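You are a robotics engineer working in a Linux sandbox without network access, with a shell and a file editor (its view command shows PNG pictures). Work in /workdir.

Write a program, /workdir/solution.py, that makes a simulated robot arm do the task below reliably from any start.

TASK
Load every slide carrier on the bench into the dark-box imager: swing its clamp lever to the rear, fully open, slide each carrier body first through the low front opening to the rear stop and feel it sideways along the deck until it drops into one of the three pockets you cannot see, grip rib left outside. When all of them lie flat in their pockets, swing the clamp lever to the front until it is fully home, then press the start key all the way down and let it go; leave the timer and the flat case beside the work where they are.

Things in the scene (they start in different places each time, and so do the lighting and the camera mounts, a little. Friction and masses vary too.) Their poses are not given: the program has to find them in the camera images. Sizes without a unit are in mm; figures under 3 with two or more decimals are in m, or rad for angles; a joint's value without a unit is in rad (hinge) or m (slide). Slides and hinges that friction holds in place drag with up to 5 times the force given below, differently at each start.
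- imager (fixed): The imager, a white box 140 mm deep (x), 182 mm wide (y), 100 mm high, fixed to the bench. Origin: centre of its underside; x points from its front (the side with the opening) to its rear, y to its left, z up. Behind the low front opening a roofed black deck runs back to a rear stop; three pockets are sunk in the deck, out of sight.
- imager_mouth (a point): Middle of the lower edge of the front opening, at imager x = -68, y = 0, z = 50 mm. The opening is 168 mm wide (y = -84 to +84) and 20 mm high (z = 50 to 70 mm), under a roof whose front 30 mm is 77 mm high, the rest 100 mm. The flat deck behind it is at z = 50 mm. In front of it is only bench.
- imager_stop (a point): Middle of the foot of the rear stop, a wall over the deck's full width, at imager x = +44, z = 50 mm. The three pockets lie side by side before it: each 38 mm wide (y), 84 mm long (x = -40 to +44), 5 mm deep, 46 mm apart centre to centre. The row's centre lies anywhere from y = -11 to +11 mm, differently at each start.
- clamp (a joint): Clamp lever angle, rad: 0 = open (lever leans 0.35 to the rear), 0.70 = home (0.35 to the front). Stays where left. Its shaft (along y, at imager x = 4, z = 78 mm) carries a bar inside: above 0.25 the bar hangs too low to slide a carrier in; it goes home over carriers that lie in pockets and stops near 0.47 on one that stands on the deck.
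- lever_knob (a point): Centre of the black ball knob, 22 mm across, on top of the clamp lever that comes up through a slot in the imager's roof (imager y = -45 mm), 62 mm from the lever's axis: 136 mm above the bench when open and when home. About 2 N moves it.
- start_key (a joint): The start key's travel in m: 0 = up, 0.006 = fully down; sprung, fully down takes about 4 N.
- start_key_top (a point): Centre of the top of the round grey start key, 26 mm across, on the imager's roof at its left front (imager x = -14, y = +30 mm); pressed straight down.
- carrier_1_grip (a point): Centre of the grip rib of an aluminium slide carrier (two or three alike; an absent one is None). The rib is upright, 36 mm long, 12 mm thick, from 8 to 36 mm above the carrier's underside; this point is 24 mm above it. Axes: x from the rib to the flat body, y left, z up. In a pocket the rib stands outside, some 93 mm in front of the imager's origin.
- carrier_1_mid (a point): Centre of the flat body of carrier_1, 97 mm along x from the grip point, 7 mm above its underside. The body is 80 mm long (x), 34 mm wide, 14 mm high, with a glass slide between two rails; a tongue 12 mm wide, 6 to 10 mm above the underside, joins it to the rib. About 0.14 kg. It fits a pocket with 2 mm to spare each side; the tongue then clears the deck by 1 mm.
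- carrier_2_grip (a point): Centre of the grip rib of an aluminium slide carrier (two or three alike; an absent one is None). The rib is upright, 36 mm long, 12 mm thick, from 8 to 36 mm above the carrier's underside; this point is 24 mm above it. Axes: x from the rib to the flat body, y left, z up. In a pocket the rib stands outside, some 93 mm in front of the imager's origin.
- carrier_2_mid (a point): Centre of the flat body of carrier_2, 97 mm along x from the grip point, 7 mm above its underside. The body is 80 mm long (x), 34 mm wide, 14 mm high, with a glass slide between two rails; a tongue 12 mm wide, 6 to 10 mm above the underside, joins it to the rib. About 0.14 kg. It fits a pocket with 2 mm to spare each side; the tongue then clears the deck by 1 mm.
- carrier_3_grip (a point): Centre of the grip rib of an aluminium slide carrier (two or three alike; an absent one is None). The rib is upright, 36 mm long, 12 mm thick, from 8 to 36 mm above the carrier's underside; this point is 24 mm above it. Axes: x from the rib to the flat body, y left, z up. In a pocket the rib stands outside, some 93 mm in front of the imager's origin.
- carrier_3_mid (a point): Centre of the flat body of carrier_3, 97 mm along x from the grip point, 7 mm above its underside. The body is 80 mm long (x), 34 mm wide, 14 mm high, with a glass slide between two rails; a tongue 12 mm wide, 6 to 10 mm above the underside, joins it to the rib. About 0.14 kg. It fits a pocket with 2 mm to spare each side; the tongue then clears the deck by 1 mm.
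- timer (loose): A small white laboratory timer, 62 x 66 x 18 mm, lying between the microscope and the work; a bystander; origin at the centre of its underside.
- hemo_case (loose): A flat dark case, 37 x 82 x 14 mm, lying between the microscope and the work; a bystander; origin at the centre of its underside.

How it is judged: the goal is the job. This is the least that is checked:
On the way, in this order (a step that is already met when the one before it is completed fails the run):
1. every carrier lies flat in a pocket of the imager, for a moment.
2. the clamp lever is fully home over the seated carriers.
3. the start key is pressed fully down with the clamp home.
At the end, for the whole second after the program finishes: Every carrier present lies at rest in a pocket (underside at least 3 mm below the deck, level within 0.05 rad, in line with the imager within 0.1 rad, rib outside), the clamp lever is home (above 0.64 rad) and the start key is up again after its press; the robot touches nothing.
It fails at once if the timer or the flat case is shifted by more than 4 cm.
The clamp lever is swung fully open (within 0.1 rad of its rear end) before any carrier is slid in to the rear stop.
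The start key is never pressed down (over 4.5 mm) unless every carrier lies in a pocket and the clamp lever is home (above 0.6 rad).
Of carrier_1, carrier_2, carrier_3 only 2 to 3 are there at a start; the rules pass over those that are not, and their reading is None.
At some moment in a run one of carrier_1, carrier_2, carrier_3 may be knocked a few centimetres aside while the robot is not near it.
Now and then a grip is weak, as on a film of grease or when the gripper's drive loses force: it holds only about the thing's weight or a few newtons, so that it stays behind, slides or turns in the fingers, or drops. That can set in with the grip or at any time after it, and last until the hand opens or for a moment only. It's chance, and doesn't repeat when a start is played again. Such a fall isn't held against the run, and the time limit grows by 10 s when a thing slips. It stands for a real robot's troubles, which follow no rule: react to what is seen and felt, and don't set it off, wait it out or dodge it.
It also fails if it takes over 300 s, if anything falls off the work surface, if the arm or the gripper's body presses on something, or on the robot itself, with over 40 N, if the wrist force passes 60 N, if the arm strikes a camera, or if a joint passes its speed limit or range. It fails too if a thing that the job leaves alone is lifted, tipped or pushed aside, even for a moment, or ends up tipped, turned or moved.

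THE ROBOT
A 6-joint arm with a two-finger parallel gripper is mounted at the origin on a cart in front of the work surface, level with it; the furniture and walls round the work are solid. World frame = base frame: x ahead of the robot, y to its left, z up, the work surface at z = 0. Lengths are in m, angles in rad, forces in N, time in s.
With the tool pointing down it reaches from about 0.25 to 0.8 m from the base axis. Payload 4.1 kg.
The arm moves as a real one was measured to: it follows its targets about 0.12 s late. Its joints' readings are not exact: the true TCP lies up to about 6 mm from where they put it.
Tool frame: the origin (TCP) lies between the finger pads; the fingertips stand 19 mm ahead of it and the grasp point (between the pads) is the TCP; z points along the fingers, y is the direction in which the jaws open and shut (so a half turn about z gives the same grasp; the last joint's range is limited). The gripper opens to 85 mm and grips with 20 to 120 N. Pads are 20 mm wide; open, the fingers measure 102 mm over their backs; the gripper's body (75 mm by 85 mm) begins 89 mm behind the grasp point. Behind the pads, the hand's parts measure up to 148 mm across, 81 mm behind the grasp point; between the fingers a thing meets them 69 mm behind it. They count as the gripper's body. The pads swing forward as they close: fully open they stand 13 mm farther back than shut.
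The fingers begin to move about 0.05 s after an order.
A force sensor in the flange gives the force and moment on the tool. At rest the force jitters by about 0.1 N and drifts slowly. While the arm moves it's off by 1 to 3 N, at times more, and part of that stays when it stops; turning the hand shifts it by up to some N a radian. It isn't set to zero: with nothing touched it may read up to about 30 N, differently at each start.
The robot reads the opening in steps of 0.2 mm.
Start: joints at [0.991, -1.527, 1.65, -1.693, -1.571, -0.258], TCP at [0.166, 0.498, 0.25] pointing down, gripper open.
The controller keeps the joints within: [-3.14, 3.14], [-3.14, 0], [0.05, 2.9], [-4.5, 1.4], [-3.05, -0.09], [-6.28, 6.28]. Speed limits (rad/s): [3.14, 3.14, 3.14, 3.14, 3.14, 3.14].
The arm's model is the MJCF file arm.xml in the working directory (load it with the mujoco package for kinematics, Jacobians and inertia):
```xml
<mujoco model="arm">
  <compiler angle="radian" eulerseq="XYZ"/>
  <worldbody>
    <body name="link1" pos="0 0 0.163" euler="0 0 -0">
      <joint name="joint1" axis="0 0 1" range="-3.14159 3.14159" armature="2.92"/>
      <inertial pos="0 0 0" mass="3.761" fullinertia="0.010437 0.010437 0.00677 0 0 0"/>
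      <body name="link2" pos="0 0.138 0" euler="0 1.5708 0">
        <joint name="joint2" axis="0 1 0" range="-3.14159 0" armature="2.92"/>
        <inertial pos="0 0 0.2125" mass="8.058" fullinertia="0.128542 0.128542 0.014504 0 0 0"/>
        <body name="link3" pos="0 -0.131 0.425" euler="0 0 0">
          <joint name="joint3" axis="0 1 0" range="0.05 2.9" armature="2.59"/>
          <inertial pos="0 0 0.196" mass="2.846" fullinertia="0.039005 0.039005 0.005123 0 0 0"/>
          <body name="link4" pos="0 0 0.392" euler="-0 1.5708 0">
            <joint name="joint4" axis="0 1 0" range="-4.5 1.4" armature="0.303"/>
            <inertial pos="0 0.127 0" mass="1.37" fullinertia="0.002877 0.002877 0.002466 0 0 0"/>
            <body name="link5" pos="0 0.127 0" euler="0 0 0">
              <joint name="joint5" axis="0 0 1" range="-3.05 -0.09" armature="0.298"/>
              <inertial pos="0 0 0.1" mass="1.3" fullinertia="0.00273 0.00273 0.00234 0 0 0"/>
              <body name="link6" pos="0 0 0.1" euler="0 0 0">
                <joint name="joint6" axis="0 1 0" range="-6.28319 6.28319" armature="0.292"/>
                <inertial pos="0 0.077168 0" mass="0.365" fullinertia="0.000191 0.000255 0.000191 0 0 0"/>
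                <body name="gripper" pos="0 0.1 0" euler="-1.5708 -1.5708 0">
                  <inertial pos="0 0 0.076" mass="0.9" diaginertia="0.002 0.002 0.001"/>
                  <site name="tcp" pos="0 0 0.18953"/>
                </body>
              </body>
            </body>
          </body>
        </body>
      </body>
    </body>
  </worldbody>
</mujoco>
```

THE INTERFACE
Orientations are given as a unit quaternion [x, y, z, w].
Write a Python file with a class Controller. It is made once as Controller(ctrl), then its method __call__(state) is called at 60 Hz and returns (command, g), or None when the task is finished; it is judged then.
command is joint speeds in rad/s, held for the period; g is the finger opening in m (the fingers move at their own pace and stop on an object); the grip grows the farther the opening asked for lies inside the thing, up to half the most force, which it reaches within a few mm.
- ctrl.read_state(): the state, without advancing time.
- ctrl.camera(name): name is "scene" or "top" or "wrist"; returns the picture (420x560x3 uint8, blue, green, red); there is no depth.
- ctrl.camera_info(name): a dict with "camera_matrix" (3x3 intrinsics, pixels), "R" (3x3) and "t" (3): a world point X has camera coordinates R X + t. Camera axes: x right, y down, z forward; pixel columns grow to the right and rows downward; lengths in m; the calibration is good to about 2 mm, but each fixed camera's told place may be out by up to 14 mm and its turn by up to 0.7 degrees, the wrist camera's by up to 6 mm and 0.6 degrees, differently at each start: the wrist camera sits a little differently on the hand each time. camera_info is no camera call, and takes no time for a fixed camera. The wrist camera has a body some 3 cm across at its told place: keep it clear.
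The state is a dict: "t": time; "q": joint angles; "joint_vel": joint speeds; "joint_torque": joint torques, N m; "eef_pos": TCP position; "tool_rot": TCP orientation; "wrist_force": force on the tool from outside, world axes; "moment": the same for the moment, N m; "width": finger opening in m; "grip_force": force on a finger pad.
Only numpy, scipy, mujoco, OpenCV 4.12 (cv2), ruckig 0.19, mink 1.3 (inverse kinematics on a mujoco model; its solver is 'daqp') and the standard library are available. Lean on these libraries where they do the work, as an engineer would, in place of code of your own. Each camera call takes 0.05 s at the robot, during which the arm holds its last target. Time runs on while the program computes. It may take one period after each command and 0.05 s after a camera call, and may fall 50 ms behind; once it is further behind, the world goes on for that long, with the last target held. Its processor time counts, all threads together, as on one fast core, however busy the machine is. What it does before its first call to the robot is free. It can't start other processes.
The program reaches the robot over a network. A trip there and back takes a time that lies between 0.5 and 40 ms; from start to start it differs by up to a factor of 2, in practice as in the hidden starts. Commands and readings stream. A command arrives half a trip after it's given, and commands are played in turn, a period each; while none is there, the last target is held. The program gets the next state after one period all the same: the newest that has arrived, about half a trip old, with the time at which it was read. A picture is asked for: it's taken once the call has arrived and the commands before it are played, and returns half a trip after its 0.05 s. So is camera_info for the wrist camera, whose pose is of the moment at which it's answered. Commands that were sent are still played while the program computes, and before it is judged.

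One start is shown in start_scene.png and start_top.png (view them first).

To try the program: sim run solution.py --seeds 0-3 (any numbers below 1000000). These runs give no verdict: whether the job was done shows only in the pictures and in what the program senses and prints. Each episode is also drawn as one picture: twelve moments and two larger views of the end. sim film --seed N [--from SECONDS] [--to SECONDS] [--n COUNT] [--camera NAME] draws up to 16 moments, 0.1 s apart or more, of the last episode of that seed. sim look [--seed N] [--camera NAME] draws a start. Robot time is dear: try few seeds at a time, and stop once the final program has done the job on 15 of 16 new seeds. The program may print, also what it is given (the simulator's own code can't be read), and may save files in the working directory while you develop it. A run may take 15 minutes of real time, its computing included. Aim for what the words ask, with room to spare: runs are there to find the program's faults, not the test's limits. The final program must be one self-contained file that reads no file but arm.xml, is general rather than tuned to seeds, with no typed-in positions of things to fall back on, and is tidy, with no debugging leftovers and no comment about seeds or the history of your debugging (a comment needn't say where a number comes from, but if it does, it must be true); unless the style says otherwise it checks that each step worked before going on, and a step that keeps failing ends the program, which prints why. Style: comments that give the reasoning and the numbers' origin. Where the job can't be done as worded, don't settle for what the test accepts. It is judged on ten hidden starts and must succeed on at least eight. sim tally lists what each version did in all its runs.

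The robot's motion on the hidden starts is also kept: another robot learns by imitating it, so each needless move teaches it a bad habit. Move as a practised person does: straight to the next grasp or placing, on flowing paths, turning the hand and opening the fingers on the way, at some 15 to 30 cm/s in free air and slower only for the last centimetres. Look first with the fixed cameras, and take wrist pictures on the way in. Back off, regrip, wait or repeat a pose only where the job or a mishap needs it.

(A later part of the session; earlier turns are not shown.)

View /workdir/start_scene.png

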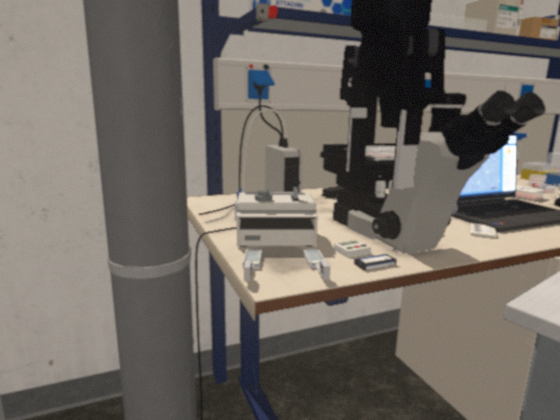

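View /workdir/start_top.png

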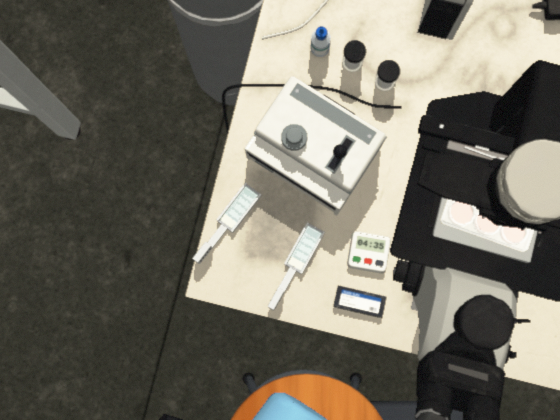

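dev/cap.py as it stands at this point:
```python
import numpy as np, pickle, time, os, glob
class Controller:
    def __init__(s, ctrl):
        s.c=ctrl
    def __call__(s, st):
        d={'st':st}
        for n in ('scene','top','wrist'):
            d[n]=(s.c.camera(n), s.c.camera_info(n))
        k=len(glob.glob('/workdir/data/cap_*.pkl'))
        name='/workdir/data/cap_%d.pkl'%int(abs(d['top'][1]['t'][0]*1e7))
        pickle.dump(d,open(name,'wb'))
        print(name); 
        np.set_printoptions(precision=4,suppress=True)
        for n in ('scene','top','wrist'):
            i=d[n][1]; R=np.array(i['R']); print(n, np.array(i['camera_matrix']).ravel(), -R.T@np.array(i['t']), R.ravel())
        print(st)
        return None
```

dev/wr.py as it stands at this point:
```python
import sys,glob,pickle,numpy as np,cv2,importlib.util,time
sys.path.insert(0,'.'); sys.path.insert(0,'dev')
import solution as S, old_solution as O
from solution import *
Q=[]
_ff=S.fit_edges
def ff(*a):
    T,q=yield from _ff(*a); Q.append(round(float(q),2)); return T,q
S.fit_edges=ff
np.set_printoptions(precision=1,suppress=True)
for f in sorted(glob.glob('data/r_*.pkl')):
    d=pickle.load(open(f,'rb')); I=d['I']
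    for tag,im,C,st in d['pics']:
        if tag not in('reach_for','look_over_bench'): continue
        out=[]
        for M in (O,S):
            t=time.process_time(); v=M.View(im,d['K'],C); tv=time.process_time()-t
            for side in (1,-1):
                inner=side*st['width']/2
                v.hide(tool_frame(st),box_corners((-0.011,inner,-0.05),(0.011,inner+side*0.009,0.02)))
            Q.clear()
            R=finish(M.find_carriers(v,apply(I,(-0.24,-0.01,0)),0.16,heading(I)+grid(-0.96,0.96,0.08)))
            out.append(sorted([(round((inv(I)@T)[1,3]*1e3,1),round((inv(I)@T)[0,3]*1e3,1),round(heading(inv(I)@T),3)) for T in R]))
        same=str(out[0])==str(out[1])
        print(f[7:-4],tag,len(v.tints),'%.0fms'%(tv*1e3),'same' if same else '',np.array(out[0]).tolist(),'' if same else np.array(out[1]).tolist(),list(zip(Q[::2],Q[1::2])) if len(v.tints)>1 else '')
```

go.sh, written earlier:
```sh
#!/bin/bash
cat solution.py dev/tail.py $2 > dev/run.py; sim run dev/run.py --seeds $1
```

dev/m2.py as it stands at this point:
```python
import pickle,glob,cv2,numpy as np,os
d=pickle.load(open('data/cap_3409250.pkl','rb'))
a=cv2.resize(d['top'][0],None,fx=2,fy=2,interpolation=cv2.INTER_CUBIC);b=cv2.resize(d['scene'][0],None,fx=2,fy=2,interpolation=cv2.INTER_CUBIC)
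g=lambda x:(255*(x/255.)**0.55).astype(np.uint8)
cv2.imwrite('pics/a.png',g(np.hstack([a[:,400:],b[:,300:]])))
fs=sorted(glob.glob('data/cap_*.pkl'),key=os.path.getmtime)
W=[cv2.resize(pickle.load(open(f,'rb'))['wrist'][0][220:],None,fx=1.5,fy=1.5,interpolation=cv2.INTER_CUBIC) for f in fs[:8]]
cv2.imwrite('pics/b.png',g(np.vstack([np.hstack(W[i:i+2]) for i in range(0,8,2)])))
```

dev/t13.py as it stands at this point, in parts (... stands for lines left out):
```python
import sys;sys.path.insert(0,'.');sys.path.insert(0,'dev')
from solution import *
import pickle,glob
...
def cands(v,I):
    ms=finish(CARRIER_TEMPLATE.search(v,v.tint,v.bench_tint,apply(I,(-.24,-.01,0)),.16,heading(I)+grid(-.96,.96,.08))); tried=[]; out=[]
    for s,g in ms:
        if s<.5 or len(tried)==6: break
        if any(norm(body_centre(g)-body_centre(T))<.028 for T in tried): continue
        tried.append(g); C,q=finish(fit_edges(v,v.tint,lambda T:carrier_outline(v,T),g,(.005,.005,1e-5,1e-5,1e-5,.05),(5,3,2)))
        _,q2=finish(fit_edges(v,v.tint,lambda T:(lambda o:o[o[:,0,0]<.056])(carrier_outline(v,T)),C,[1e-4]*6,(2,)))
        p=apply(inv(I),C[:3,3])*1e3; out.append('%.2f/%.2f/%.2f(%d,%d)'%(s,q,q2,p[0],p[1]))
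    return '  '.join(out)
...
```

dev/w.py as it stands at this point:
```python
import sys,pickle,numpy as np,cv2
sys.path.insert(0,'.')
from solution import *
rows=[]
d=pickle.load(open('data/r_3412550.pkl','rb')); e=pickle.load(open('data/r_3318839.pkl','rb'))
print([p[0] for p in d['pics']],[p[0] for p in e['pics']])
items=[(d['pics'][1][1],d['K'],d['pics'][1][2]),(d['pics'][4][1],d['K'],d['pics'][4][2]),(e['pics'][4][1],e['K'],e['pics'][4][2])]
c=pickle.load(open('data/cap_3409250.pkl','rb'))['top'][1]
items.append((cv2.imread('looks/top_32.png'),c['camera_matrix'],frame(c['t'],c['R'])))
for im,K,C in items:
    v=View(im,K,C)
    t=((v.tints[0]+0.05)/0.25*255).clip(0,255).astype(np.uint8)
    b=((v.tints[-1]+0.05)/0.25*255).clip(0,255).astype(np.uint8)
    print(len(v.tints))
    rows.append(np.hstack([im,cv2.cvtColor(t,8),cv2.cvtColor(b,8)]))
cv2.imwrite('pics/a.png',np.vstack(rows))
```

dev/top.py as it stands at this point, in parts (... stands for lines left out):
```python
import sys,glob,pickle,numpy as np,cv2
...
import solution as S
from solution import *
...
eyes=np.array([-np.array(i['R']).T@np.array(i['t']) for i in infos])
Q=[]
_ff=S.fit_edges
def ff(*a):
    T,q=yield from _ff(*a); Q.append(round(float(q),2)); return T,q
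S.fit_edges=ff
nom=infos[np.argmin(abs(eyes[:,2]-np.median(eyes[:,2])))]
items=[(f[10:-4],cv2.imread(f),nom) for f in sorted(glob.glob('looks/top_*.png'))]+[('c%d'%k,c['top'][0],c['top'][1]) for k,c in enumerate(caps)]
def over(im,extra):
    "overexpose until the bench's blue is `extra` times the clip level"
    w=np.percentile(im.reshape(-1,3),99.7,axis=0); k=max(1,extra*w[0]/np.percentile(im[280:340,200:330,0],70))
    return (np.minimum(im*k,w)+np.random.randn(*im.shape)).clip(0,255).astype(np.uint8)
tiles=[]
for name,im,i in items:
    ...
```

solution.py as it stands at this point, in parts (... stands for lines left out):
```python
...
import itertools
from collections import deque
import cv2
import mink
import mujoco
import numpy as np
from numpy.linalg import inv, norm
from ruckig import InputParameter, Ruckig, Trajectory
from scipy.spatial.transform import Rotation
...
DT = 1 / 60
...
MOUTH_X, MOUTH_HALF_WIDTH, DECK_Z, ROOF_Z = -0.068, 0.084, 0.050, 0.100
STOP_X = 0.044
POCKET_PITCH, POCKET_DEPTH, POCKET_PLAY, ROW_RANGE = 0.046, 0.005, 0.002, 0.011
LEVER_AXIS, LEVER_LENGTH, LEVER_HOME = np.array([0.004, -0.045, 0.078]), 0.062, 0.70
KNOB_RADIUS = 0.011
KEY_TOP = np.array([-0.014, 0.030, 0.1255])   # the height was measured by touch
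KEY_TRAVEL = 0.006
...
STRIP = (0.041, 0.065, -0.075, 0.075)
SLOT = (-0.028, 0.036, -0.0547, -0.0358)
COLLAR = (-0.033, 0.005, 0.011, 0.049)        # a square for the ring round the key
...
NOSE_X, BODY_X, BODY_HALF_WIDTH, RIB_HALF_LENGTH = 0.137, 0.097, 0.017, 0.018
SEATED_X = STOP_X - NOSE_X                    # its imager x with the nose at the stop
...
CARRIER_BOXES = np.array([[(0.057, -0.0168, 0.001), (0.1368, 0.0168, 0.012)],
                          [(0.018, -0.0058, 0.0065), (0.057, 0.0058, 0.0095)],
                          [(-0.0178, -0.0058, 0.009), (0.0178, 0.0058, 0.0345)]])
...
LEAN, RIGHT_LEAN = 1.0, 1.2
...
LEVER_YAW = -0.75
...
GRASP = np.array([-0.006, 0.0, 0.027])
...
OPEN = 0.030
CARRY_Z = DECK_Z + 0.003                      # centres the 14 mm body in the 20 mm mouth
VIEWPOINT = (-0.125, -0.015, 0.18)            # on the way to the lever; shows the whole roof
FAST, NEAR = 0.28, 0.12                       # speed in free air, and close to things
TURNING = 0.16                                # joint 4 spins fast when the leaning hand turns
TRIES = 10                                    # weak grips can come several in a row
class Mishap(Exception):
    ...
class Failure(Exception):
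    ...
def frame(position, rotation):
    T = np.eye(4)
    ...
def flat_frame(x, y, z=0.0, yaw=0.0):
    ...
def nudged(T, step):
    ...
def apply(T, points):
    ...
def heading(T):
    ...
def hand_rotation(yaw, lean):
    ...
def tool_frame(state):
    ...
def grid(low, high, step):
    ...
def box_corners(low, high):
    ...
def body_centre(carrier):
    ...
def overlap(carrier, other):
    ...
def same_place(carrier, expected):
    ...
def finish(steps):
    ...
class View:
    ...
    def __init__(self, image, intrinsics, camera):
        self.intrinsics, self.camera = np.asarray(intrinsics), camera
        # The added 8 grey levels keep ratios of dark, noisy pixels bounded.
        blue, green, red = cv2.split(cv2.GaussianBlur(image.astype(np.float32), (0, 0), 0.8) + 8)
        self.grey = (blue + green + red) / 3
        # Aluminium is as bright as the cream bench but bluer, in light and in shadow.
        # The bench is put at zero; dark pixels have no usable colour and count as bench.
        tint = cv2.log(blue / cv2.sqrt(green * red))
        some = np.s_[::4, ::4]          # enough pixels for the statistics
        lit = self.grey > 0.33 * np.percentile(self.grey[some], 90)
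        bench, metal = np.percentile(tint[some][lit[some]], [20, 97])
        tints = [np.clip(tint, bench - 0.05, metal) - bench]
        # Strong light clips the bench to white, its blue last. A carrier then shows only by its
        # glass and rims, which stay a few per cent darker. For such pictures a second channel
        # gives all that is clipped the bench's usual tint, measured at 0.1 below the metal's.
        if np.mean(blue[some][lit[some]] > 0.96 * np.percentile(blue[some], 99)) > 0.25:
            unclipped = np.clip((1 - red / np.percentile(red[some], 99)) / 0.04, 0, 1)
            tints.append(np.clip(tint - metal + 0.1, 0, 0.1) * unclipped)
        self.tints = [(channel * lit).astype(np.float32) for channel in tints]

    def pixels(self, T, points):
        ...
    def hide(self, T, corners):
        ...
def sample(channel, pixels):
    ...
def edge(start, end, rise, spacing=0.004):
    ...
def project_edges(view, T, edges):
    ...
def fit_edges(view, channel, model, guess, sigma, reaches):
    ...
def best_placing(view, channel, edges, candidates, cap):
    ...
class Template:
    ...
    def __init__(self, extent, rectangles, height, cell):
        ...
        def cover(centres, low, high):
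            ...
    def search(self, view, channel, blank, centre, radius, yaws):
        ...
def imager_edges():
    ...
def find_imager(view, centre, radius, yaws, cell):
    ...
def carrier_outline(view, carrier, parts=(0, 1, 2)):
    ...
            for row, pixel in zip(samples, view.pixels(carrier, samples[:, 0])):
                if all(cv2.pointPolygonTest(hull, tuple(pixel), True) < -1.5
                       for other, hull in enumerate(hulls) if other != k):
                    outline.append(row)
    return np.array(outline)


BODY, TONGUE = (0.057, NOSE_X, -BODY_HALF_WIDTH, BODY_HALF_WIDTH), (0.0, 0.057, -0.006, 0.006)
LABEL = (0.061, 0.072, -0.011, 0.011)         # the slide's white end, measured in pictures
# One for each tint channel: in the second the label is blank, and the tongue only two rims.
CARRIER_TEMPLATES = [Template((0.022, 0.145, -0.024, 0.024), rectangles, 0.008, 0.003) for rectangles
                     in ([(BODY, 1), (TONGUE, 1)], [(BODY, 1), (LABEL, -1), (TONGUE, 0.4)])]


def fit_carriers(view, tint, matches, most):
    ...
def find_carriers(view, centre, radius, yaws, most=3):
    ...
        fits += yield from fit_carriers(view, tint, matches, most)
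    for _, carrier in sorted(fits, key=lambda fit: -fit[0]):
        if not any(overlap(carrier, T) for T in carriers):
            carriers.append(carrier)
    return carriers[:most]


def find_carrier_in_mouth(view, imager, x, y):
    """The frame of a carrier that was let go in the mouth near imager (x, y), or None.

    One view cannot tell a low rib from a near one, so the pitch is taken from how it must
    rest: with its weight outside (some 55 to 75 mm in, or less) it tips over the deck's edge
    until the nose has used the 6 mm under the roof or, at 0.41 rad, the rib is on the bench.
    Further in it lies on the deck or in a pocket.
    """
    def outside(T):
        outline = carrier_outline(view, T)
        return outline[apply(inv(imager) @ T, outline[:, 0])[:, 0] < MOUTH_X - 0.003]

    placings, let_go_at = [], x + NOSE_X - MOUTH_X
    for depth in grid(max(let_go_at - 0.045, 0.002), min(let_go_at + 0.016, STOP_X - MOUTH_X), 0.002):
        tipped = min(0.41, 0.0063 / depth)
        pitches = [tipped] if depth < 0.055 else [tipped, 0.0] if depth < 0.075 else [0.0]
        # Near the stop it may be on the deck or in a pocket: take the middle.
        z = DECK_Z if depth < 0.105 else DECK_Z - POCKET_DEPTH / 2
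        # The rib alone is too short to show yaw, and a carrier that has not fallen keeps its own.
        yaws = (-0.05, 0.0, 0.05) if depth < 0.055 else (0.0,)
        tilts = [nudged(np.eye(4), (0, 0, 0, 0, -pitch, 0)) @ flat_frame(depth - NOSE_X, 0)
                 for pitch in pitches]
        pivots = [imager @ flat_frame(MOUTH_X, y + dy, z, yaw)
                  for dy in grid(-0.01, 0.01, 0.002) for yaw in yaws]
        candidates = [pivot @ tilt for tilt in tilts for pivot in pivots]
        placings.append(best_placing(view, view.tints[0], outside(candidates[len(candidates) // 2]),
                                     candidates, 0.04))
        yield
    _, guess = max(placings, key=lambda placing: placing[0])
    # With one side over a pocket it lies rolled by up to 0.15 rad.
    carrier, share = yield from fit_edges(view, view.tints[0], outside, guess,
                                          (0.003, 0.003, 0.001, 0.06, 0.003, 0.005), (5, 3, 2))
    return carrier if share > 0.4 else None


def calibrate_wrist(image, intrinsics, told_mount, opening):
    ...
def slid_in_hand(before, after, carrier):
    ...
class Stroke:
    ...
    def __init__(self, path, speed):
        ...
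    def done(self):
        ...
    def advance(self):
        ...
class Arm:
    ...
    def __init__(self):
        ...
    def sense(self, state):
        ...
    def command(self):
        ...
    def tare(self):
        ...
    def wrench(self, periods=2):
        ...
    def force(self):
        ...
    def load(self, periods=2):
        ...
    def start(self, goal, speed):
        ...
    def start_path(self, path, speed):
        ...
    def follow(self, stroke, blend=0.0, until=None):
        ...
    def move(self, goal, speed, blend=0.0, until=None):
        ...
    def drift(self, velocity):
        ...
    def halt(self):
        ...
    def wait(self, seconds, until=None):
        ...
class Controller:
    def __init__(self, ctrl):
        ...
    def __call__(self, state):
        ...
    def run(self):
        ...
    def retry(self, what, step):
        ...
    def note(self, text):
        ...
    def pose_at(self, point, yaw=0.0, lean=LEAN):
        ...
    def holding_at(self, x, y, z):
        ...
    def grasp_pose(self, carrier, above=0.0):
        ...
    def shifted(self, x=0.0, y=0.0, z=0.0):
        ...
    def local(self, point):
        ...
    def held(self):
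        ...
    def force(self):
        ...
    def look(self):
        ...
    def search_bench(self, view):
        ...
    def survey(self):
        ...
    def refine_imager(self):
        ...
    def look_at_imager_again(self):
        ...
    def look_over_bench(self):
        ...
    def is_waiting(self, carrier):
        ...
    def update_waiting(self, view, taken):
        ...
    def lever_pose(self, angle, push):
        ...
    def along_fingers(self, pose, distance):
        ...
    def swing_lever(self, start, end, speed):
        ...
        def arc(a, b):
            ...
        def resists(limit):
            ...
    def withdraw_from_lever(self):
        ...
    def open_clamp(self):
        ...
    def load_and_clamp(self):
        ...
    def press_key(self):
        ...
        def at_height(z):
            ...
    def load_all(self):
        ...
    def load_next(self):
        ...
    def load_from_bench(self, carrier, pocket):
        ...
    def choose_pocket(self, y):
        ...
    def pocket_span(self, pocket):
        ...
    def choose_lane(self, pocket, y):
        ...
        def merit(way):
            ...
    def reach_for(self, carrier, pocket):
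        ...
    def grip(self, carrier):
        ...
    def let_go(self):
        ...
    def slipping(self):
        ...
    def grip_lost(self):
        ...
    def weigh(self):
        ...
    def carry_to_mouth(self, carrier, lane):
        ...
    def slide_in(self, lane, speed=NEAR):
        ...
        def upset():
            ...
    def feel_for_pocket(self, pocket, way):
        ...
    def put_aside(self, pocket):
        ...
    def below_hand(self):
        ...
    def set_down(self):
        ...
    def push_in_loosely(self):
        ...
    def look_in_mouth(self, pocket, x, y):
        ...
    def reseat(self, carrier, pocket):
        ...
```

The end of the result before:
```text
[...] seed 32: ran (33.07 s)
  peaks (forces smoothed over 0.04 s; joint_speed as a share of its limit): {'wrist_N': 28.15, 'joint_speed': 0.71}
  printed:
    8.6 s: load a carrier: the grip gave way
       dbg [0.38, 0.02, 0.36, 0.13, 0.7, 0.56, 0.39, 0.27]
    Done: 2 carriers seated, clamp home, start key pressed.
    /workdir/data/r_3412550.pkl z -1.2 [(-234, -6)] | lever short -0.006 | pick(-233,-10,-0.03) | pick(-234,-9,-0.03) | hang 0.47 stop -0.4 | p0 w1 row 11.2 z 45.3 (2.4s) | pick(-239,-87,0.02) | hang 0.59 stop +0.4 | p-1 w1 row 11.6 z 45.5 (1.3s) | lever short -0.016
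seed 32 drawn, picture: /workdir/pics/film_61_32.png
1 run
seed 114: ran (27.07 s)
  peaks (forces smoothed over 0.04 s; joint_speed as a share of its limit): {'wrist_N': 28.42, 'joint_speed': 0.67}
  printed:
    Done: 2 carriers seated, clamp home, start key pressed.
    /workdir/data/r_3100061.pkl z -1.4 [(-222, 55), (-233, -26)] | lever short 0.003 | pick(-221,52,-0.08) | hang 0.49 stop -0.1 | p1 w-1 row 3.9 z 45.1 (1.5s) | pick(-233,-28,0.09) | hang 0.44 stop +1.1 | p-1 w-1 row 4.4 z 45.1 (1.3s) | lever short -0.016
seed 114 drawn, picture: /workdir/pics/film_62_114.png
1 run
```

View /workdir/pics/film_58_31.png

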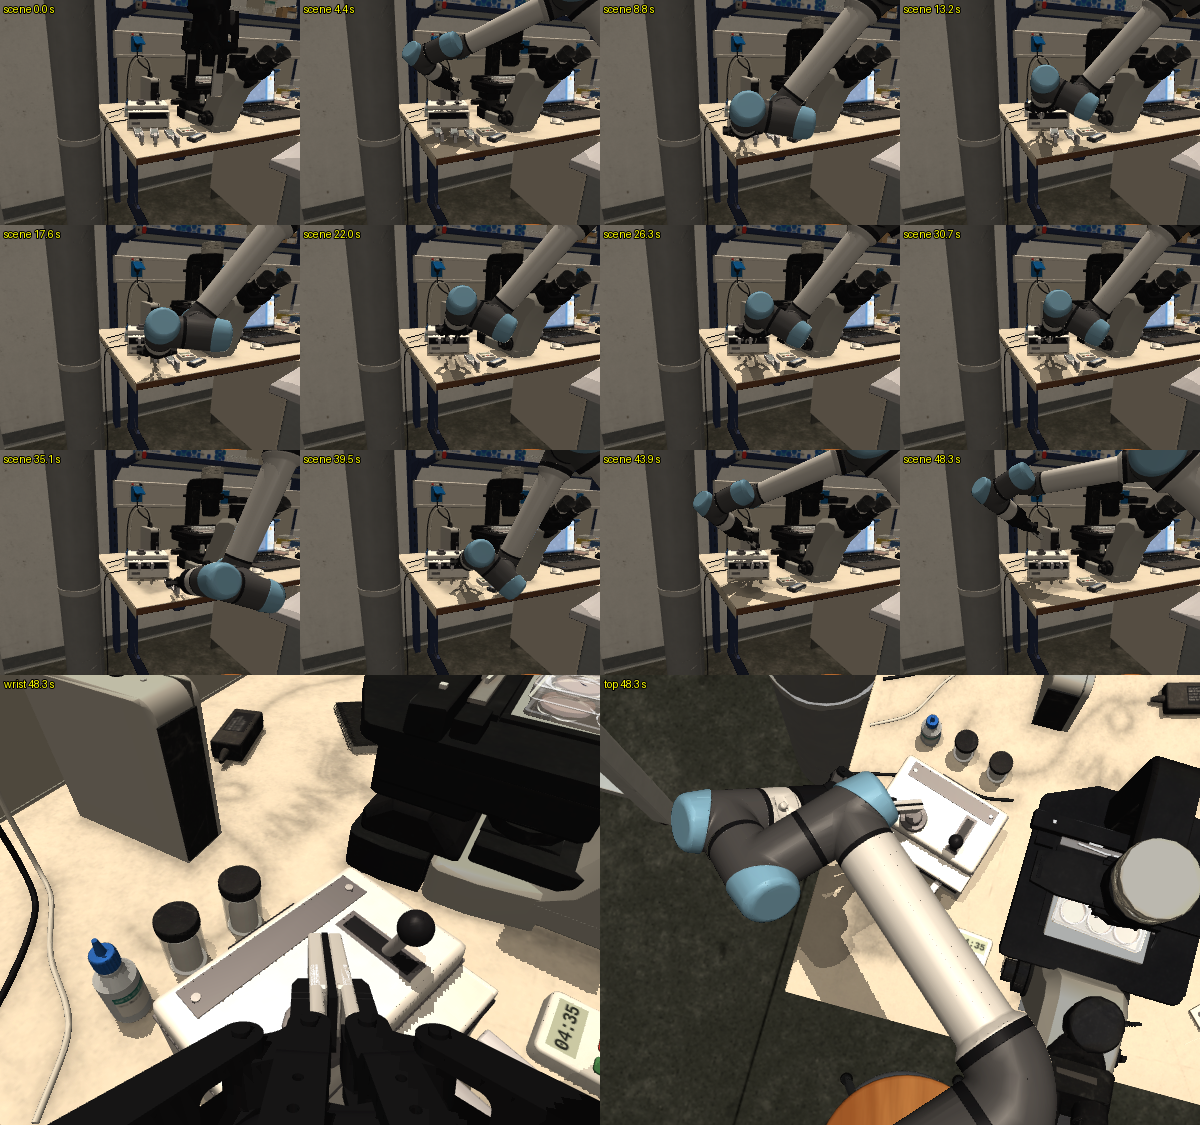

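```bash
cd /workdir && sim run dev/cap.py --seeds 32 | head -4; python - <<'E'
import sys,pickle,numpy as np,cv2
sys.path.insert(0,'.')
from solution import *
im,i=pickle.load(open('data/cap_3412550.pkl','rb'))['top']
v=View(im,i['camera_matrix'],frame(i['t'],i['R']))
eye=inv(v.camera); mid=eye[:3,3]-eye[:3,2]*eye[2,3]/eye[2,2]
I=finish(find_imager(v,mid,0.3,grid(-1.6,1.6,0.08),0.005))
m=finish(CARRIER_TEMPLATES[1].search(v,v.tints[1],0.0,apply(I,(-0.24,-0.01,0)),0.16,heading(I)+grid(-0.96,0.96,0.08)))
u=[]
for s,g in m:
    if not any(overlap(g,T) for _,T in u): u.append((s,g))
print([(round(s,2),((inv(I)@g)[:2,3]*1e3).round(),round(heading(inv(I)@g),2)) for s,g in u[:3]])
k=6
t=cv2.cvtColor(((v.tints[1]+0.05)/0.25*255).clip(0,255).astype(np.uint8),8); t=cv2.resize(t,None,fx=k,fy=k); im=cv2.resize(im,None,fx=k,fy=k)
for s,g in u[:2]:
    T,q=finish(fit_edges(v,v.tints[1],lambda T:carrier_outline(v,T),g,(0.005,0.005,1e-5,1e-5,1e-5,0.05),(5,3,2)))
    print(q,finish(fit_edges(v,v.tints[1],lambda T: carrier_outline(v, T, (1, 2)),T,[1e-5]*6,(2,)))[1],(inv(I)@T)[:2,3],heading(inv(I)@T))
    for p in v.pixels(T,carrier_outline(v,T)[:,0]):
        for a in (t,im): cv2.circle(a,tuple((k*p+2.5).round().astype(int)),1,(0,0,255))
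cv2.imwrite('pics/a.png',np.hstack([a[195*k:330*k,210*k:340*k] for a in (im,t)]))
E
dev/go.sh 31
```

View /workdir/pics/a.png

```text
seed 32: ran (1.52 s)
  peaks (forces smoothed over 0.04 s; joint_speed as a share of its limit): {'wrist_N': 0.02, 'joint_speed': 0.0}
  printed:
    /workdir/data/cap_3412550.pkl
[(0.94, array([-234.,   -4.]), np.float64(-0.08)), (0.91, array([-240.,  -82.]), np.float64(-0.0)), (0.62, array([-106.,   48.]), np.float64(-0.08))]
0.8203125 0.7169811320754716 [-0.23453931 -0.00584633] -0.051389529716096255
0.453125 0.18867924528301888 [-0.23989277 -0.08385802] 0.011203955025136996
seed 31: ran (36.2 s)
  peaks (forces smoothed over 0.04 s; joint_speed as a share of its limit): {'wrist_N': 27.13, 'joint_speed': 0.67}
  printed:
    15.0 s: load a carrier: the grip gave way
       dbg [0.55, 'slid 1.0', 0.66, 0.66, 0.66, 0.68, 0.6, 0.43]
    Done: 3 carriers seated, clamp home, start key pressed.
    /workdir/data/r_3191070.pkl z -1.5 [(-227, -12), (-245, -88), (-217, 38)] | lever short -0.029 | pick(-216,36,0.09) | hang 0.41 stop +1.0 | p1 w1 row -9.8 z 44.9 (1.2s) | pick(-227,-14,-0.06) | pick(-227,-14,-0.07) | hang 0.36 stop +1.3 | p0 w1 row -9.5 z 44.9 (1.3s) | pick(-242,-90,0.07) | hang 0.45 stop +2.8 | p-1 w-1 row -9.6 z 45.4 (1.4s) | lever short 0.014
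seed 31 drawn, picture: /workdir/pics/film_64_31.png
1 run
```

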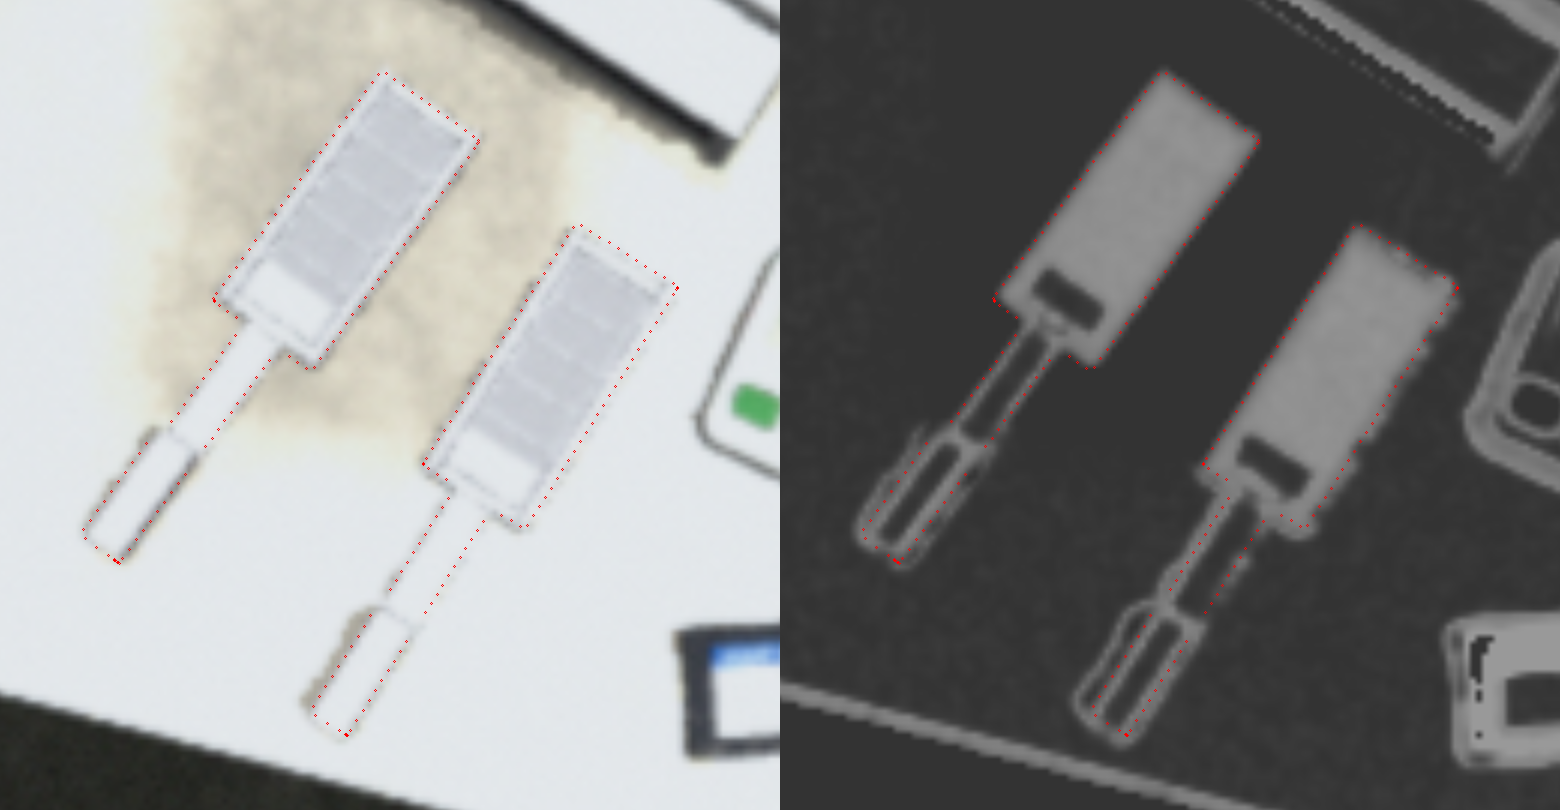

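```bash
cd /workdir && cat > dev/t18.py <<'E'
import sys,pickle,numpy as np,cv2,glob
sys.path.insert(0,'.')
src=open('solution.py').read()
old="np.clip((1 - red / np.percentile(red[some], 99)) / 0.04, 0, 1)"
c32=pickle.load(open('data/cap_3412550.pkl','rb'))['top']; nom=pickle.load(open('data/cap_3409250.pkl','rb'))['top'][1]
def over(im,extra):
    w=np.percentile(im.reshape(-1,3),99.7,axis=0); k=max(1,extra*w[0]/np.percentile(im[280:340,200:330,0],70))
    return (np.minimum(im*k,w)+0.7*np.random.randn(*im.shape)).clip(0,255).astype(np.uint8)
tops=[c32]+[(cv2.imread('looks/top_%d.png'%s),nom) for s in (114,115)]+[(over(cv2.imread('looks/top_%d.png'%s),1.01),nom) for s in (103,105,115,120,136,137)]
for expr in [old]+["np.clip((1 - %s / np.percentile(red[some], 99)) / %g, 0, 1)"%(r,k) for r,k in (('red',0.07),('(image[...,2]+8.0)',0.04),('(image[...,2]+8.0)',0.07),('(image[...,2]+8.0)',0.1))]:
    G={}; exec(src.replace(old,expr).replace("> 0.25:\n            unclipped","> 0.0:\n            unclipped"),G); globals().update({k:v for k,v in G.items() if k[0]!='_'}); print(expr)
    def test(v,I):
        m=finish(CARRIER_TEMPLATES[1].search(v,v.tints[1],0.0,apply(I,(-0.24,-0.01,0)),0.16,heading(I)+grid(-0.96,0.96,0.08))); u=[];o=[]
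        for s,g in m:
            if s>0.6 and not any(overlap(g,T) for T in u):
                u.append(g); T,q=finish(fit_edges(v,v.tints[1],lambda T:carrier_outline(v,T),g,(0.005,0.005,1e-5,1e-5,1e-5,0.05),(5,3,2)))
                o.append('%.2f/%.2f/%.2f'%(s,q,finish(fit_edges(v,v.tints[1],lambda T: carrier_outline(v, T, (1, 2)),T,[1e-5]*6,(2,)))[1]))
        print('   ',*o)
    for im,i in tops:
        v=View(im,i['camera_matrix'],frame(i['t'],i['R'])); eye=inv(v.camera); mid=eye[:3,3]-eye[:3,2]*eye[2,3]/eye[2,2]
        test(v,finish(find_imager(v,mid,0.3,grid(-1.6,1.6,0.08),0.005)))
    d=pickle.load(open('data/r_3412550.pkl','rb'))
    for tag,im,C,st in d['pics']:
        if tag=='reach_for': test(View(im,d['K'],C),d['I'])
E
python dev/t18.py
```

```text
np.clip((1 - red / np.percentile(red[some], 99)) / 0.04, 0, 1)
    0.94/0.82/0.72 0.91/0.45/0.19 0.62/0.08/0.00
    0.94/0.93/0.80 0.94/0.79/0.96 0.61/0.23/0.32
    0.94/0.84/0.79 0.89/0.81/0.83
    0.92/0.84/0.89 0.90/0.63/0.51 0.60/0.13/0.00
    0.91/0.62/0.55 0.90/0.56/0.30 0.63/0.44/0.00
    0.83/0.77/0.70 0.82/0.59/0.51
    0.92/0.79/0.87 0.85/0.50/0.55 0.61/0.17/0.24 0.60/0.46/0.00
    0.92/0.59/0.57 0.82/0.42/0.49 0.60/0.14/0.02
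    0.93/0.64/0.53 0.93/0.56/0.37
    0.86/0.67/0.60 0.84/0.39/0.27
    0.83/0.35/0.16 0.83/0.48/0.29
    0.82/0.58/0.45
np.clip((1 - red / np.percentile(red[some], 99)) / 0.07, 0, 1)
    0.94/0.81/0.74 0.93/0.67/0.45 0.62/0.09/0.00
    0.96/0.80/0.81 0.94/0.83/0.94 0.62/0.27/0.30
    0.92/0.66/0.62 0.89/0.84/0.76
    0.90/0.73/0.64 0.85/0.62/0.49 0.61/0.21/0.24
    0.89/0.50/0.24 0.86/0.56/0.30 0.63/0.41/0.00 0.60/0.14/0.02
    0.78/0.69/0.60 0.74/0.67/0.48 0.61/0.22/0.22
    0.88/0.62/0.70 0.80/0.37/0.51 0.61/0.18/0.14
    0.87/0.49/0.28 0.78/0.34/0.34 0.60/0.15/0.04
    0.90/0.45/0.20 0.89/0.60/0.40
    0.85/0.63/0.70 0.84/0.43/0.35
    0.82/0.48/0.33 0.82/0.41/0.16
    0.82/0.54/0.45
np.clip((1 - (image[...,2]+8.0) / np.percentile(red[some], 99)) / 0.04, 0, 1)
    0.94/0.81/0.70 0.91/0.55/0.57 0.62/0.09/0.00
    0.95/0.89/1.00 0.94/0.80/0.98 0.62/0.28/0.23
    0.93/0.80/0.75 0.89/0.88/0.94
    0.90/0.88/0.85 0.83/0.78/0.56 0.61/0.21/0.22
    0.84/0.57/0.41 0.80/0.59/0.40 0.62/0.50/0.00 0.61/0.21/0.17
    0.82/0.73/0.59 0.81/0.77/0.60 0.62/0.18/0.00
    0.86/0.73/0.70 0.81/0.51/0.57 0.61/0.23/0.22
    0.84/0.58/0.47 0.75/0.50/0.47
    0.84/0.62/0.43 0.83/0.57/0.39
    0.82/0.66/0.75 0.82/0.51/0.44
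    0.80/0.35/0.16 0.80/0.50/0.43
    0.80/0.47/0.22
np.clip((1 - (image[...,2]+8.0) / np.percentile(red[some], 99)) / 0.07, 0, 1)
    0.92/0.77/0.81 0.89/0.71/0.55 0.62/0.11/0.00
    0.95/0.80/0.96 0.93/0.85/0.98 0.62/0.17/0.02
    0.90/0.79/0.53 0.90/0.82/0.81
    0.88/0.73/0.58 0.79/0.72/0.44 0.61/0.25/0.24
    0.82/0.56/0.37 0.78/0.50/0.40 0.61/0.48/0.00 0.61/0.21/0.19
    0.75/0.72/0.58 0.74/0.73/0.65 0.64/0.19/0.00
    0.82/0.70/0.66 0.78/0.48/0.49 0.61/0.17/0.02
    0.80/0.60/0.41 0.72/0.39/0.26
    0.81/0.59/0.39 0.81/0.62/0.43
    0.82/0.42/0.29 0.82/0.66/0.80
    0.80/0.36/0.31 0.79/0.32/0.12
    0.79/0.47/0.27
np.clip((1 - (image[...,2]+8.0) / np.percentile(red[some], 99)) / 0.1, 0, 1)
    0.91/0.66/0.74 0.88/0.70/0.57 0.62/0.11/0.00
    0.93/0.78/0.81 0.92/0.73/0.85 0.62/0.15/0.02
    0.88/0.79/0.58 0.86/0.74/0.69
    0.86/0.76/0.55 0.78/0.65/0.44 0.60/0.24/0.32
    0.80/0.55/0.39 0.75/0.48/0.34 0.61/0.21/0.19 0.61/0.48/0.00
    0.71/0.75/0.60 0.70/0.73/0.61 0.64/0.18/0.00
    0.80/0.63/0.58 0.76/0.42/0.43 0.61/0.17/0.00
    0.80/0.57/0.30 0.72/0.30/0.19 0.60/0.19/0.06
    0.80/0.55/0.35 0.80/0.37/0.21
    0.82/0.35/0.23 0.81/0.60/0.75
    0.80/0.45/0.35 0.78/0.35/0.16
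    0.79/0.43/0.27
```

```bash
cd /workdir && cat > dev/t19.py <<'E'
import sys,pickle,numpy as np,cv2,glob
src=open('solution.py').read()
G={}; exec(src.replace("> 0.25:\n            unclipped","> -1:\n            unclipped"),G); globals().update({k:v for k,v in G.items() if k[0]!='_'})
nom=pickle.load(open('data/cap_3409250.pkl','rb'))['top'][1]
tops=[pickle.load(open(f,'rb'))['top'] for f in glob.glob('data/cap_*')]+[(cv2.imread(f),nom) for f in glob.glob('looks/top_*')]
good=[];bad=[]
def test(v,I,name):
    m=finish(CARRIER_TEMPLATES[1].search(v,v.tints[1],0.0,apply(I,(-0.24,-0.01,0)),0.16,heading(I)+grid(-0.96,0.96,0.08))); u=[]
    for s,g in m:
        if s>0.6 and not any(overlap(g,T) for T in u):
            u.append(g); T,q=finish(fit_edges(v,v.tints[1],lambda T:carrier_outline(v,T),g,(0.005,0.005,1e-5,1e-5,1e-5,0.05),(5,3,2)))
            h=finish(fit_edges(v,v.tints[1],lambda T: carrier_outline(v, T, (1, 2)),T,[1e-5]*6,(2,)))[1]
            L=inv(I)@T; ok=-0.27<L[0,3]<-0.2 and -0.1<L[1,3]<0.07 and abs(heading(L))<0.16
            (good if ok else bad).append((round(s,2),round(float(q),2),round(float(h),2),name))
for im,i in tops:
    v=View(im,i['camera_matrix'],frame(i['t'],i['R'])); eye=inv(v.camera); mid=eye[:3,3]-eye[:3,2]*eye[2,3]/eye[2,2]
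    test(v,finish(find_imager(v,mid,0.3,grid(-1.6,1.6,0.08),0.005)),'t')
for f in glob.glob('data/r_*'):
    d=pickle.load(open(f,'rb'))
    for tag,im,C,st in d['pics']:
        if tag=='reach_for':
            v=View(im,d['K'],C)
            for side in (1,-1):
                inner=side*st['width']/2
                v.hide(tool_frame(st),box_corners((-0.011,inner,-0.05),(0.011,inner+side*0.009,0.02)))
            test(v,d['I'],f[7:14])
print(len(bad),sorted(bad)[::-1][:25]); print([g for g in good if g[3] in('3412550','3100061','3318839')])
E
python dev/t19.py
python - <<'E'
import sys,pickle,numpy as np,cv2
sys.path.insert(0,'.')
from solution import *
rows=[]
d=pickle.load(open('data/r_3412550.pkl','rb')); I=d['I']
for tag,im,C,st in d['pics']:
    if tag!='reach_for': continue
    v=View(im,d['K'],C)
    R=finish(find_carriers(v,apply(I,(-0.24,-0.01,0)),0.16,heading(I)+grid(-0.96,0.96,0.08)))
    m=finish(CARRIER_TEMPLATES[1].search(v,v.tints[1],0.0,apply(I,(-0.24,-0.01,0)),0.16,heading(I)+grid(-0.96,0.96,0.08)))
    k=3
    ts=[cv2.resize(a,None,fx=k,fy=k) for a in [im]+[cv2.cvtColor(((t+0.05)/0.25*255).clip(0,255).astype(np.uint8),8) for t in v.tints]]
    g=max(m[:30],key=lambda x:-abs(v.pixels(x[1],[[0.09,0,0]])[0,0]-290)//30*1+x[0])[1]
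    T,q=finish(fit_edges(v,v.tints[1],lambda T:carrier_outline(v,T),g,(0.005,0.005,1e-5,1e-5,1e-5,0.05),(5,3,2))); print(q,len(R))
    for p in v.pixels(T,carrier_outline(v,T)[:,0]):
        for a in ts: cv2.circle(a,tuple((k*p+1).round().astype(int)),1,(0,0,255))
    rows.append(np.hstack([a[160*k:420*k,230*k:360*k] for a in ts]))
cv2.imwrite('pics/a.png',np.vstack(rows[1:]))
E
```

View /workdir/pics/a.png

```text
101 [(0.73, 0.41, 0.0, 't'), (0.72, 0.27, 0.0, 't'), (0.71, 0.42, 0.0, 't'), (0.7, 0.21, 0.22, '3318839'), (0.7, 0.19, 0.0, 't'), (0.69, 0.52, 0.0, 't'), (0.69, 0.41, 0.0, 't'), (0.69, 0.37, 0.0, 't'), (0.69, 0.28, 0.0, 't'), (0.68, 0.55, 0.0, 't'), (0.68, 0.49, 0.0, 't'), (0.68, 0.38, 0.0, 't'), (0.67, 0.55, 0.0, 't'), (0.67, 0.47, 0.0, 't'), (0.67, 0.45, 0.0, 't'), (0.67, 0.39, 0.03, 't'), (0.67, 0.32, 0.0, '2943733'), (0.67, 0.28, 0.0, '2878000'), (0.67, 0.18, 0.0, 't'), (0.66, 0.48, 0.0, 't'), (0.66, 0.45, 0.0, 't'), (0.66, 0.27, 0.0, 't'), (0.65, 0.55, 0.0, 't'), (0.65, 0.4, 0.02, 't'), (0.65, 0.38, 0.0, 't')]
[(0.9, 0.61, 0.67, '3318839'), (0.84, 0.75, 0.74, '3318839'), (0.89, 0.81, 0.84, '3318839'), (0.86, 0.7, 0.56, '3412550'), (0.84, 0.39, 0.27, '3412550'), (0.86, 0.37, 0.15, '3412550'), (0.83, 0.48, 0.29, '3412550'), (0.85, 0.51, 0.28, '3412550'), (0.9, 0.81, 0.72, '3100061'), (0.88, 0.48, 0.46, '3100061'), (0.87, 0.83, 0.87, '3100061')]
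0.6722689075630253 1
0.3474576271186441 1
Traceback (most recent call last):
  File "<stdin>", line 10, in <module>
IndexError: list index out of range
```

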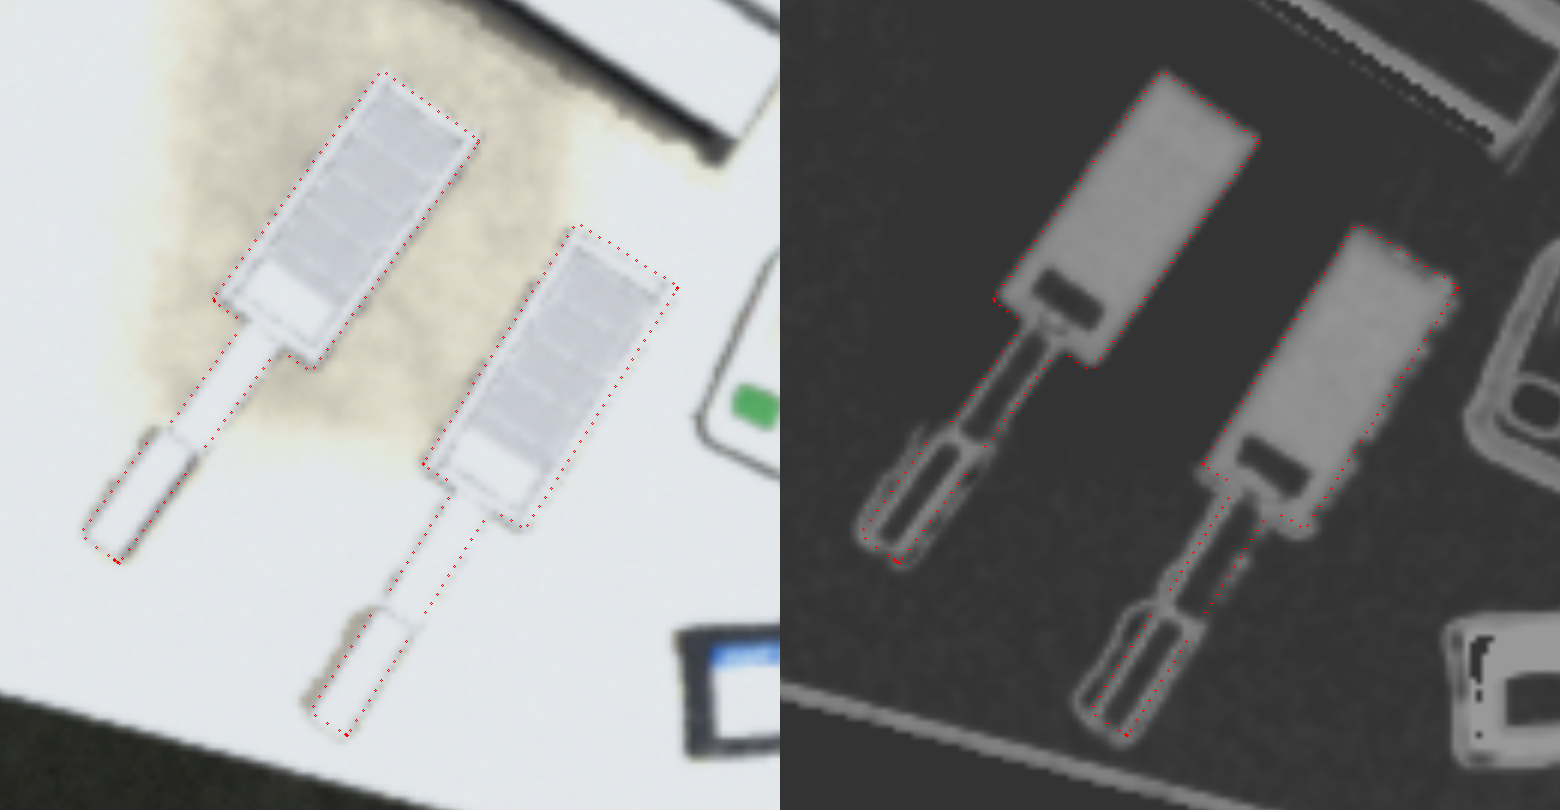

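```bash
cd /workdir && python - <<'E'
s=open('solution.py').read()
a=s[s.index("BODY, TONGUE = "):s.index("def find_carrier_in_mouth")]
b='''def carrier_template(label, tongue):
    """The body as 1, with the given values for the slide's white end (measured) and the tongue."""
    return Template((0.022, 0.145, -0.024, 0.024),
                    [((0.057, NOSE_X, -BODY_HALF_WIDTH, BODY_HALF_WIDTH), 1),
                     ((0.061, 0.072, -0.011, 0.011), label - 1),
                     ((0.0, 0.057, -0.006, 0.006), tongue)], 0.008, 0.003)


# For each tint channel: a template, and the least correlation, share of the outline that fits
# and share of the tongue's and rib's outline. The limits come from sample pictures.
CARRIER_TESTS = [
    # The flat case's label passes for a body here, but on the last share it stayed under 0.3.
    (carrier_template(1, 1), 0.6, 0.45, 0.35),
    # Rims alone fit less well, but carriers correlated above 0.8 and all else up to 0.73.
    (carrier_template(0, 0.4), 0.76, 0.3, 0.1)]


def find_carriers(view, centre, radius, yaws, most=3):
    """Frames of the carriers that lie on the bench with their ribs near `centre`."""
    carriers = []
    for tint, (template, least_score, least_share, least_handle) in zip(view.tints, CARRIER_TESTS):
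        tried = list(carriers)
        for score, guess in (yield from template.search(view, tint, 0.0, centre, radius, yaws)):
            if score < least_score or len(tried) == 8:
                break
            if any(overlap(guess, T) for T in tried):
                continue
            tried.append(guess)
            carrier, share = yield from fit_edges(view, tint, lambda T: carrier_outline(view, T), guess,
                                                  (0.005, 0.005, 1e-5, 1e-5, 1e-5, 0.05), (5, 3, 2))
            _, handle = yield from fit_edges(view, tint, lambda T: carrier_outline(view, T, (1, 2)),
                                             carrier, [1e-5] * 6, (2,))
            distinct = not any(overlap(carrier, T) for T in carriers)
            if share > least_share and handle > least_handle and distinct:
                carriers.append(carrier)
            if len(carriers) == most:
                return carriers
    return carriers


'''
s=s.replace(a,b)
s=s.replace("0.96 * np.percentile(blue[some], 99)) > 0.25:","0.96 * np.percentile(blue[some], 99)) > 0.15:")
open('solution.py','w').write(s)
E
python -m pyflakes solution.py; awk 'length>105{print FILENAME": "FNR": "length}' solution.py; python dev/top.py > /tmp/o.txt; awk '{printf "%s:%s/%s ",$1,$3,$2}' /tmp/o.txt; echo; grep -c BAD /tmp/o.txt;  egrep '^(103|105|114|115|120|136|137|118|142|143|32|c0|c1|c6|c7|c8|c9|c10) ' /tmp/o.txt; python dev/wr.py
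```

```text
100:2/1 101:2/1 102:2/1 103:2/1 104:2/1 105:2/1 106:2/2 107:3/1 108:2/1 109:3/1 110:2/1 111:2/1 112:2/1 113:2/1 114:2/2 115:2/2 116:3/1 117:2/1 118:3/1 119:3/1 120:2/1 121:3/1 122:3/1 123:2/1 124:2/1 125:2/1 126:3/1 127:3/1 128:2/1 129:3/1 130:2/1 131:3/1 132:2/1 133:2/1 134:3/1 135:2/1 136:2/1 137:2/1 138:3/1 139:3/1 140:3/1 141:2/1 142:3/1 143:3/1 144:2/1 145:2/1 146:2/1 147:3/1 32:2/2 c0:3/2 c1:3/1 c2:3/1 c3:3/1 c4:3/1 c5:3/1 c6:2/1 c7:3/2 c8:2/1 c9:2/2 c10:2/1 c11:3/1 c12:3/1 
32
103 1 2  | over: old 1 new 2 [0.1 3.2] 
105 1 2  | over: old 0 new 2 [3.3 0.2] 
114 2 2 [(0.91, 0.75), (0.8, 0.74)] | over: old 1 new 1 [0.7] ('BAD', [(0.77, 0.66)])
115 2 2 [(0.84, 0.8), (0.85, 0.94), (0.56, 0.06)] | over: old 0 new 0 [] ('BAD', [])
118 1 3  | over: old 3 new 3 [0.3 0.4 1. ] 
120 1 2  | over: old 1 new 2 [0.4 0.8] 
136 1 2  | over: old 1 new 1 [1.] ('BAD', [(0.8, 0.62)])
137 1 2  | over: old 1 new 2 [0.2 3.4] 
142 1 3  | over: old 1 new 2 [0.9 2.6] ('BAD', [(0.82, 0.74), (0.69, 0.52)])
143 1 3  | over: old 1 new 2 [0.3 1.9] ('BAD', [(0.82, 0.58), (0.51, 0.31), (0.26, 0.21)])
32 2 2 [(0.73, 0.79), (0.51, 0.4)] | over: old 1 new 2 [0.4 0.2] 
c0 2 3 [(0.84, 0.72), (0.91, 0.83), (0.83, 0.79)] | over: old 2 new 3 [0.7 0.7 2.7] 
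c1 1 3  | over: old 2 new 3 [0.2 1.1 1.5] 
c6 1 2  | over: old 1 new 2 [0.3 4.3] 
c7 2 3 [(0.87, 0.72), (0.82, 0.94), (0.78, 0.78)] | over: old 2 new 3 [1.1 4.7 4.6] 
c8 1 2  | over: old 1 new 1 [0.5] ('BAD', [(0.8, 0.66)])
c9 2 2 [(0.75, 0.72), (0.45, 0.19)] | over: old 1 new 2 [0.2 3.7] 
c10 1 2  | over: old 1 new 1 [0.3] ('BAD', [(0.83, 0.74)])
2878000 reach_for 1 23ms same [[41.8, -227.3, 0.047]]  
2878000 reach_for 1 20ms same [[42.0, -227.9, 0.039]]  
2878000 reach_for 1 18ms same [[42.8, -228.6, 0.026]]  
2878000 reach_for 1 23ms same [[-16.3, -254.2, -0.005]]  
2943733 reach_for 1 15ms same [[-77.7, -233.0, 0.011], [-12.1, -245.0, -0.006], [37.4, -252.0, 0.076]]  
2943733 reach_for 1 16ms same [[-77.8, -232.4, 0.012], [-12.1, -243.0, -0.013]]  
2943733 reach_for 1 18ms same [[-77.8, -231.5, 0.014]]  
3050285 reach_for 1 11ms same [[-83.3, -222.8, -0.023], [-28.0, -244.0, 0.068], [52.7, -228.2, -0.062]]  
3050285 reach_for 1 10ms same [[-83.0, -222.8, -0.027], [-27.3, -243.2, 0.058]]  
3050285 reach_for 1 12ms same [[-82.3, -221.7, -0.034]]  
3100061 reach_for 1 12ms same [[-28.8, -234.3, 0.089], [51.8, -220.8, -0.084]]  
3100061 reach_for 1 16ms same [[-27.8, -233.2, 0.095]]  
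3123865 reach_for 1 10ms same [[-86.1, -247.8, 0.028], [-22.6, -217.0, 0.042], [52.9, -218.2, -0.032]]  
3123865 reach_for 1 11ms same [[-21.5, -216.0, 0.034]]  
3123865 reach_for 1 10ms same [[-86.0, -245.7, 0.034]]  
3191070 reach_for 1 11ms same [[-89.5, -243.8, 0.065], [36.1, -216.3, 0.091]]  
3191070 reach_for 1 12ms same [[-89.9, -243.2, 0.066], [-14.2, -227.1, -0.063]]  
3191070 reach_for 1 6ms same [[-90.1, -243.6, 0.067], [-14.1, -227.2, -0.074]]  
3191070 reach_for 1 8ms same [[-90.1, -241.5, 0.076]]  
3208692 reach_for 1 14ms same [[-76.2, -238.0, -0.079], [-24.8, -236.0, 0.075]]  
3208692 reach_for 1 13ms same [[-76.4, -236.7, -0.075]]  
3318839 reach_for 2 12ms same [[-79.7, -232.0, 0.027], [51.9, -248.5, -0.054]]  [(0.77, 0.77), (0.61, 0.43)]
3318839 reach_for 1 17ms same [[-79.5, -230.9, 0.042]]  
3412550 reach_for 2 24ms  [] [[-87.0, -241.1, 0.025], [-9.9, -233.0, -0.029]] [(0.36, 0.13), (0.7, 0.56), (0.39, 0.27)]
3412550 reach_for 2 19ms  [] [[-86.5, -240.9, 0.021], [-3.9, -232.9, -0.078]] [(0.34, 0.15), (0.37, 0.15), (0.48, 0.29)]
3412550 look_over_bench 2 18ms  [] [[-87.5, -240.5, 0.026]] [(0.12, 0.05), (0.67, 0.79)]
3412550 reach_for 2 26ms same [[-86.8, -238.9, 0.024]]  [(0.7, 0.76)]
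3517295 reach_for 2 24ms  [[-18.9, -219.7, -0.015]] [[-18.9, -219.7, -0.015], [49.7, -227.6, 0.02]] [(0.68, 0.55), (0.43, 0.2), (0.65, 0.77), (0.39, 0.08)]
3517295 reach_for 2 21ms same [[-18.7, -218.9, -0.012]]  [(0.61, 0.82), (0.07, 0.03), (0.25, 0.0)]
3517295 reach_for 2 30ms same [[-37.8, -256.5, -0.004]]  [(0.82, 0.8), (0.19, 0.0)]
```

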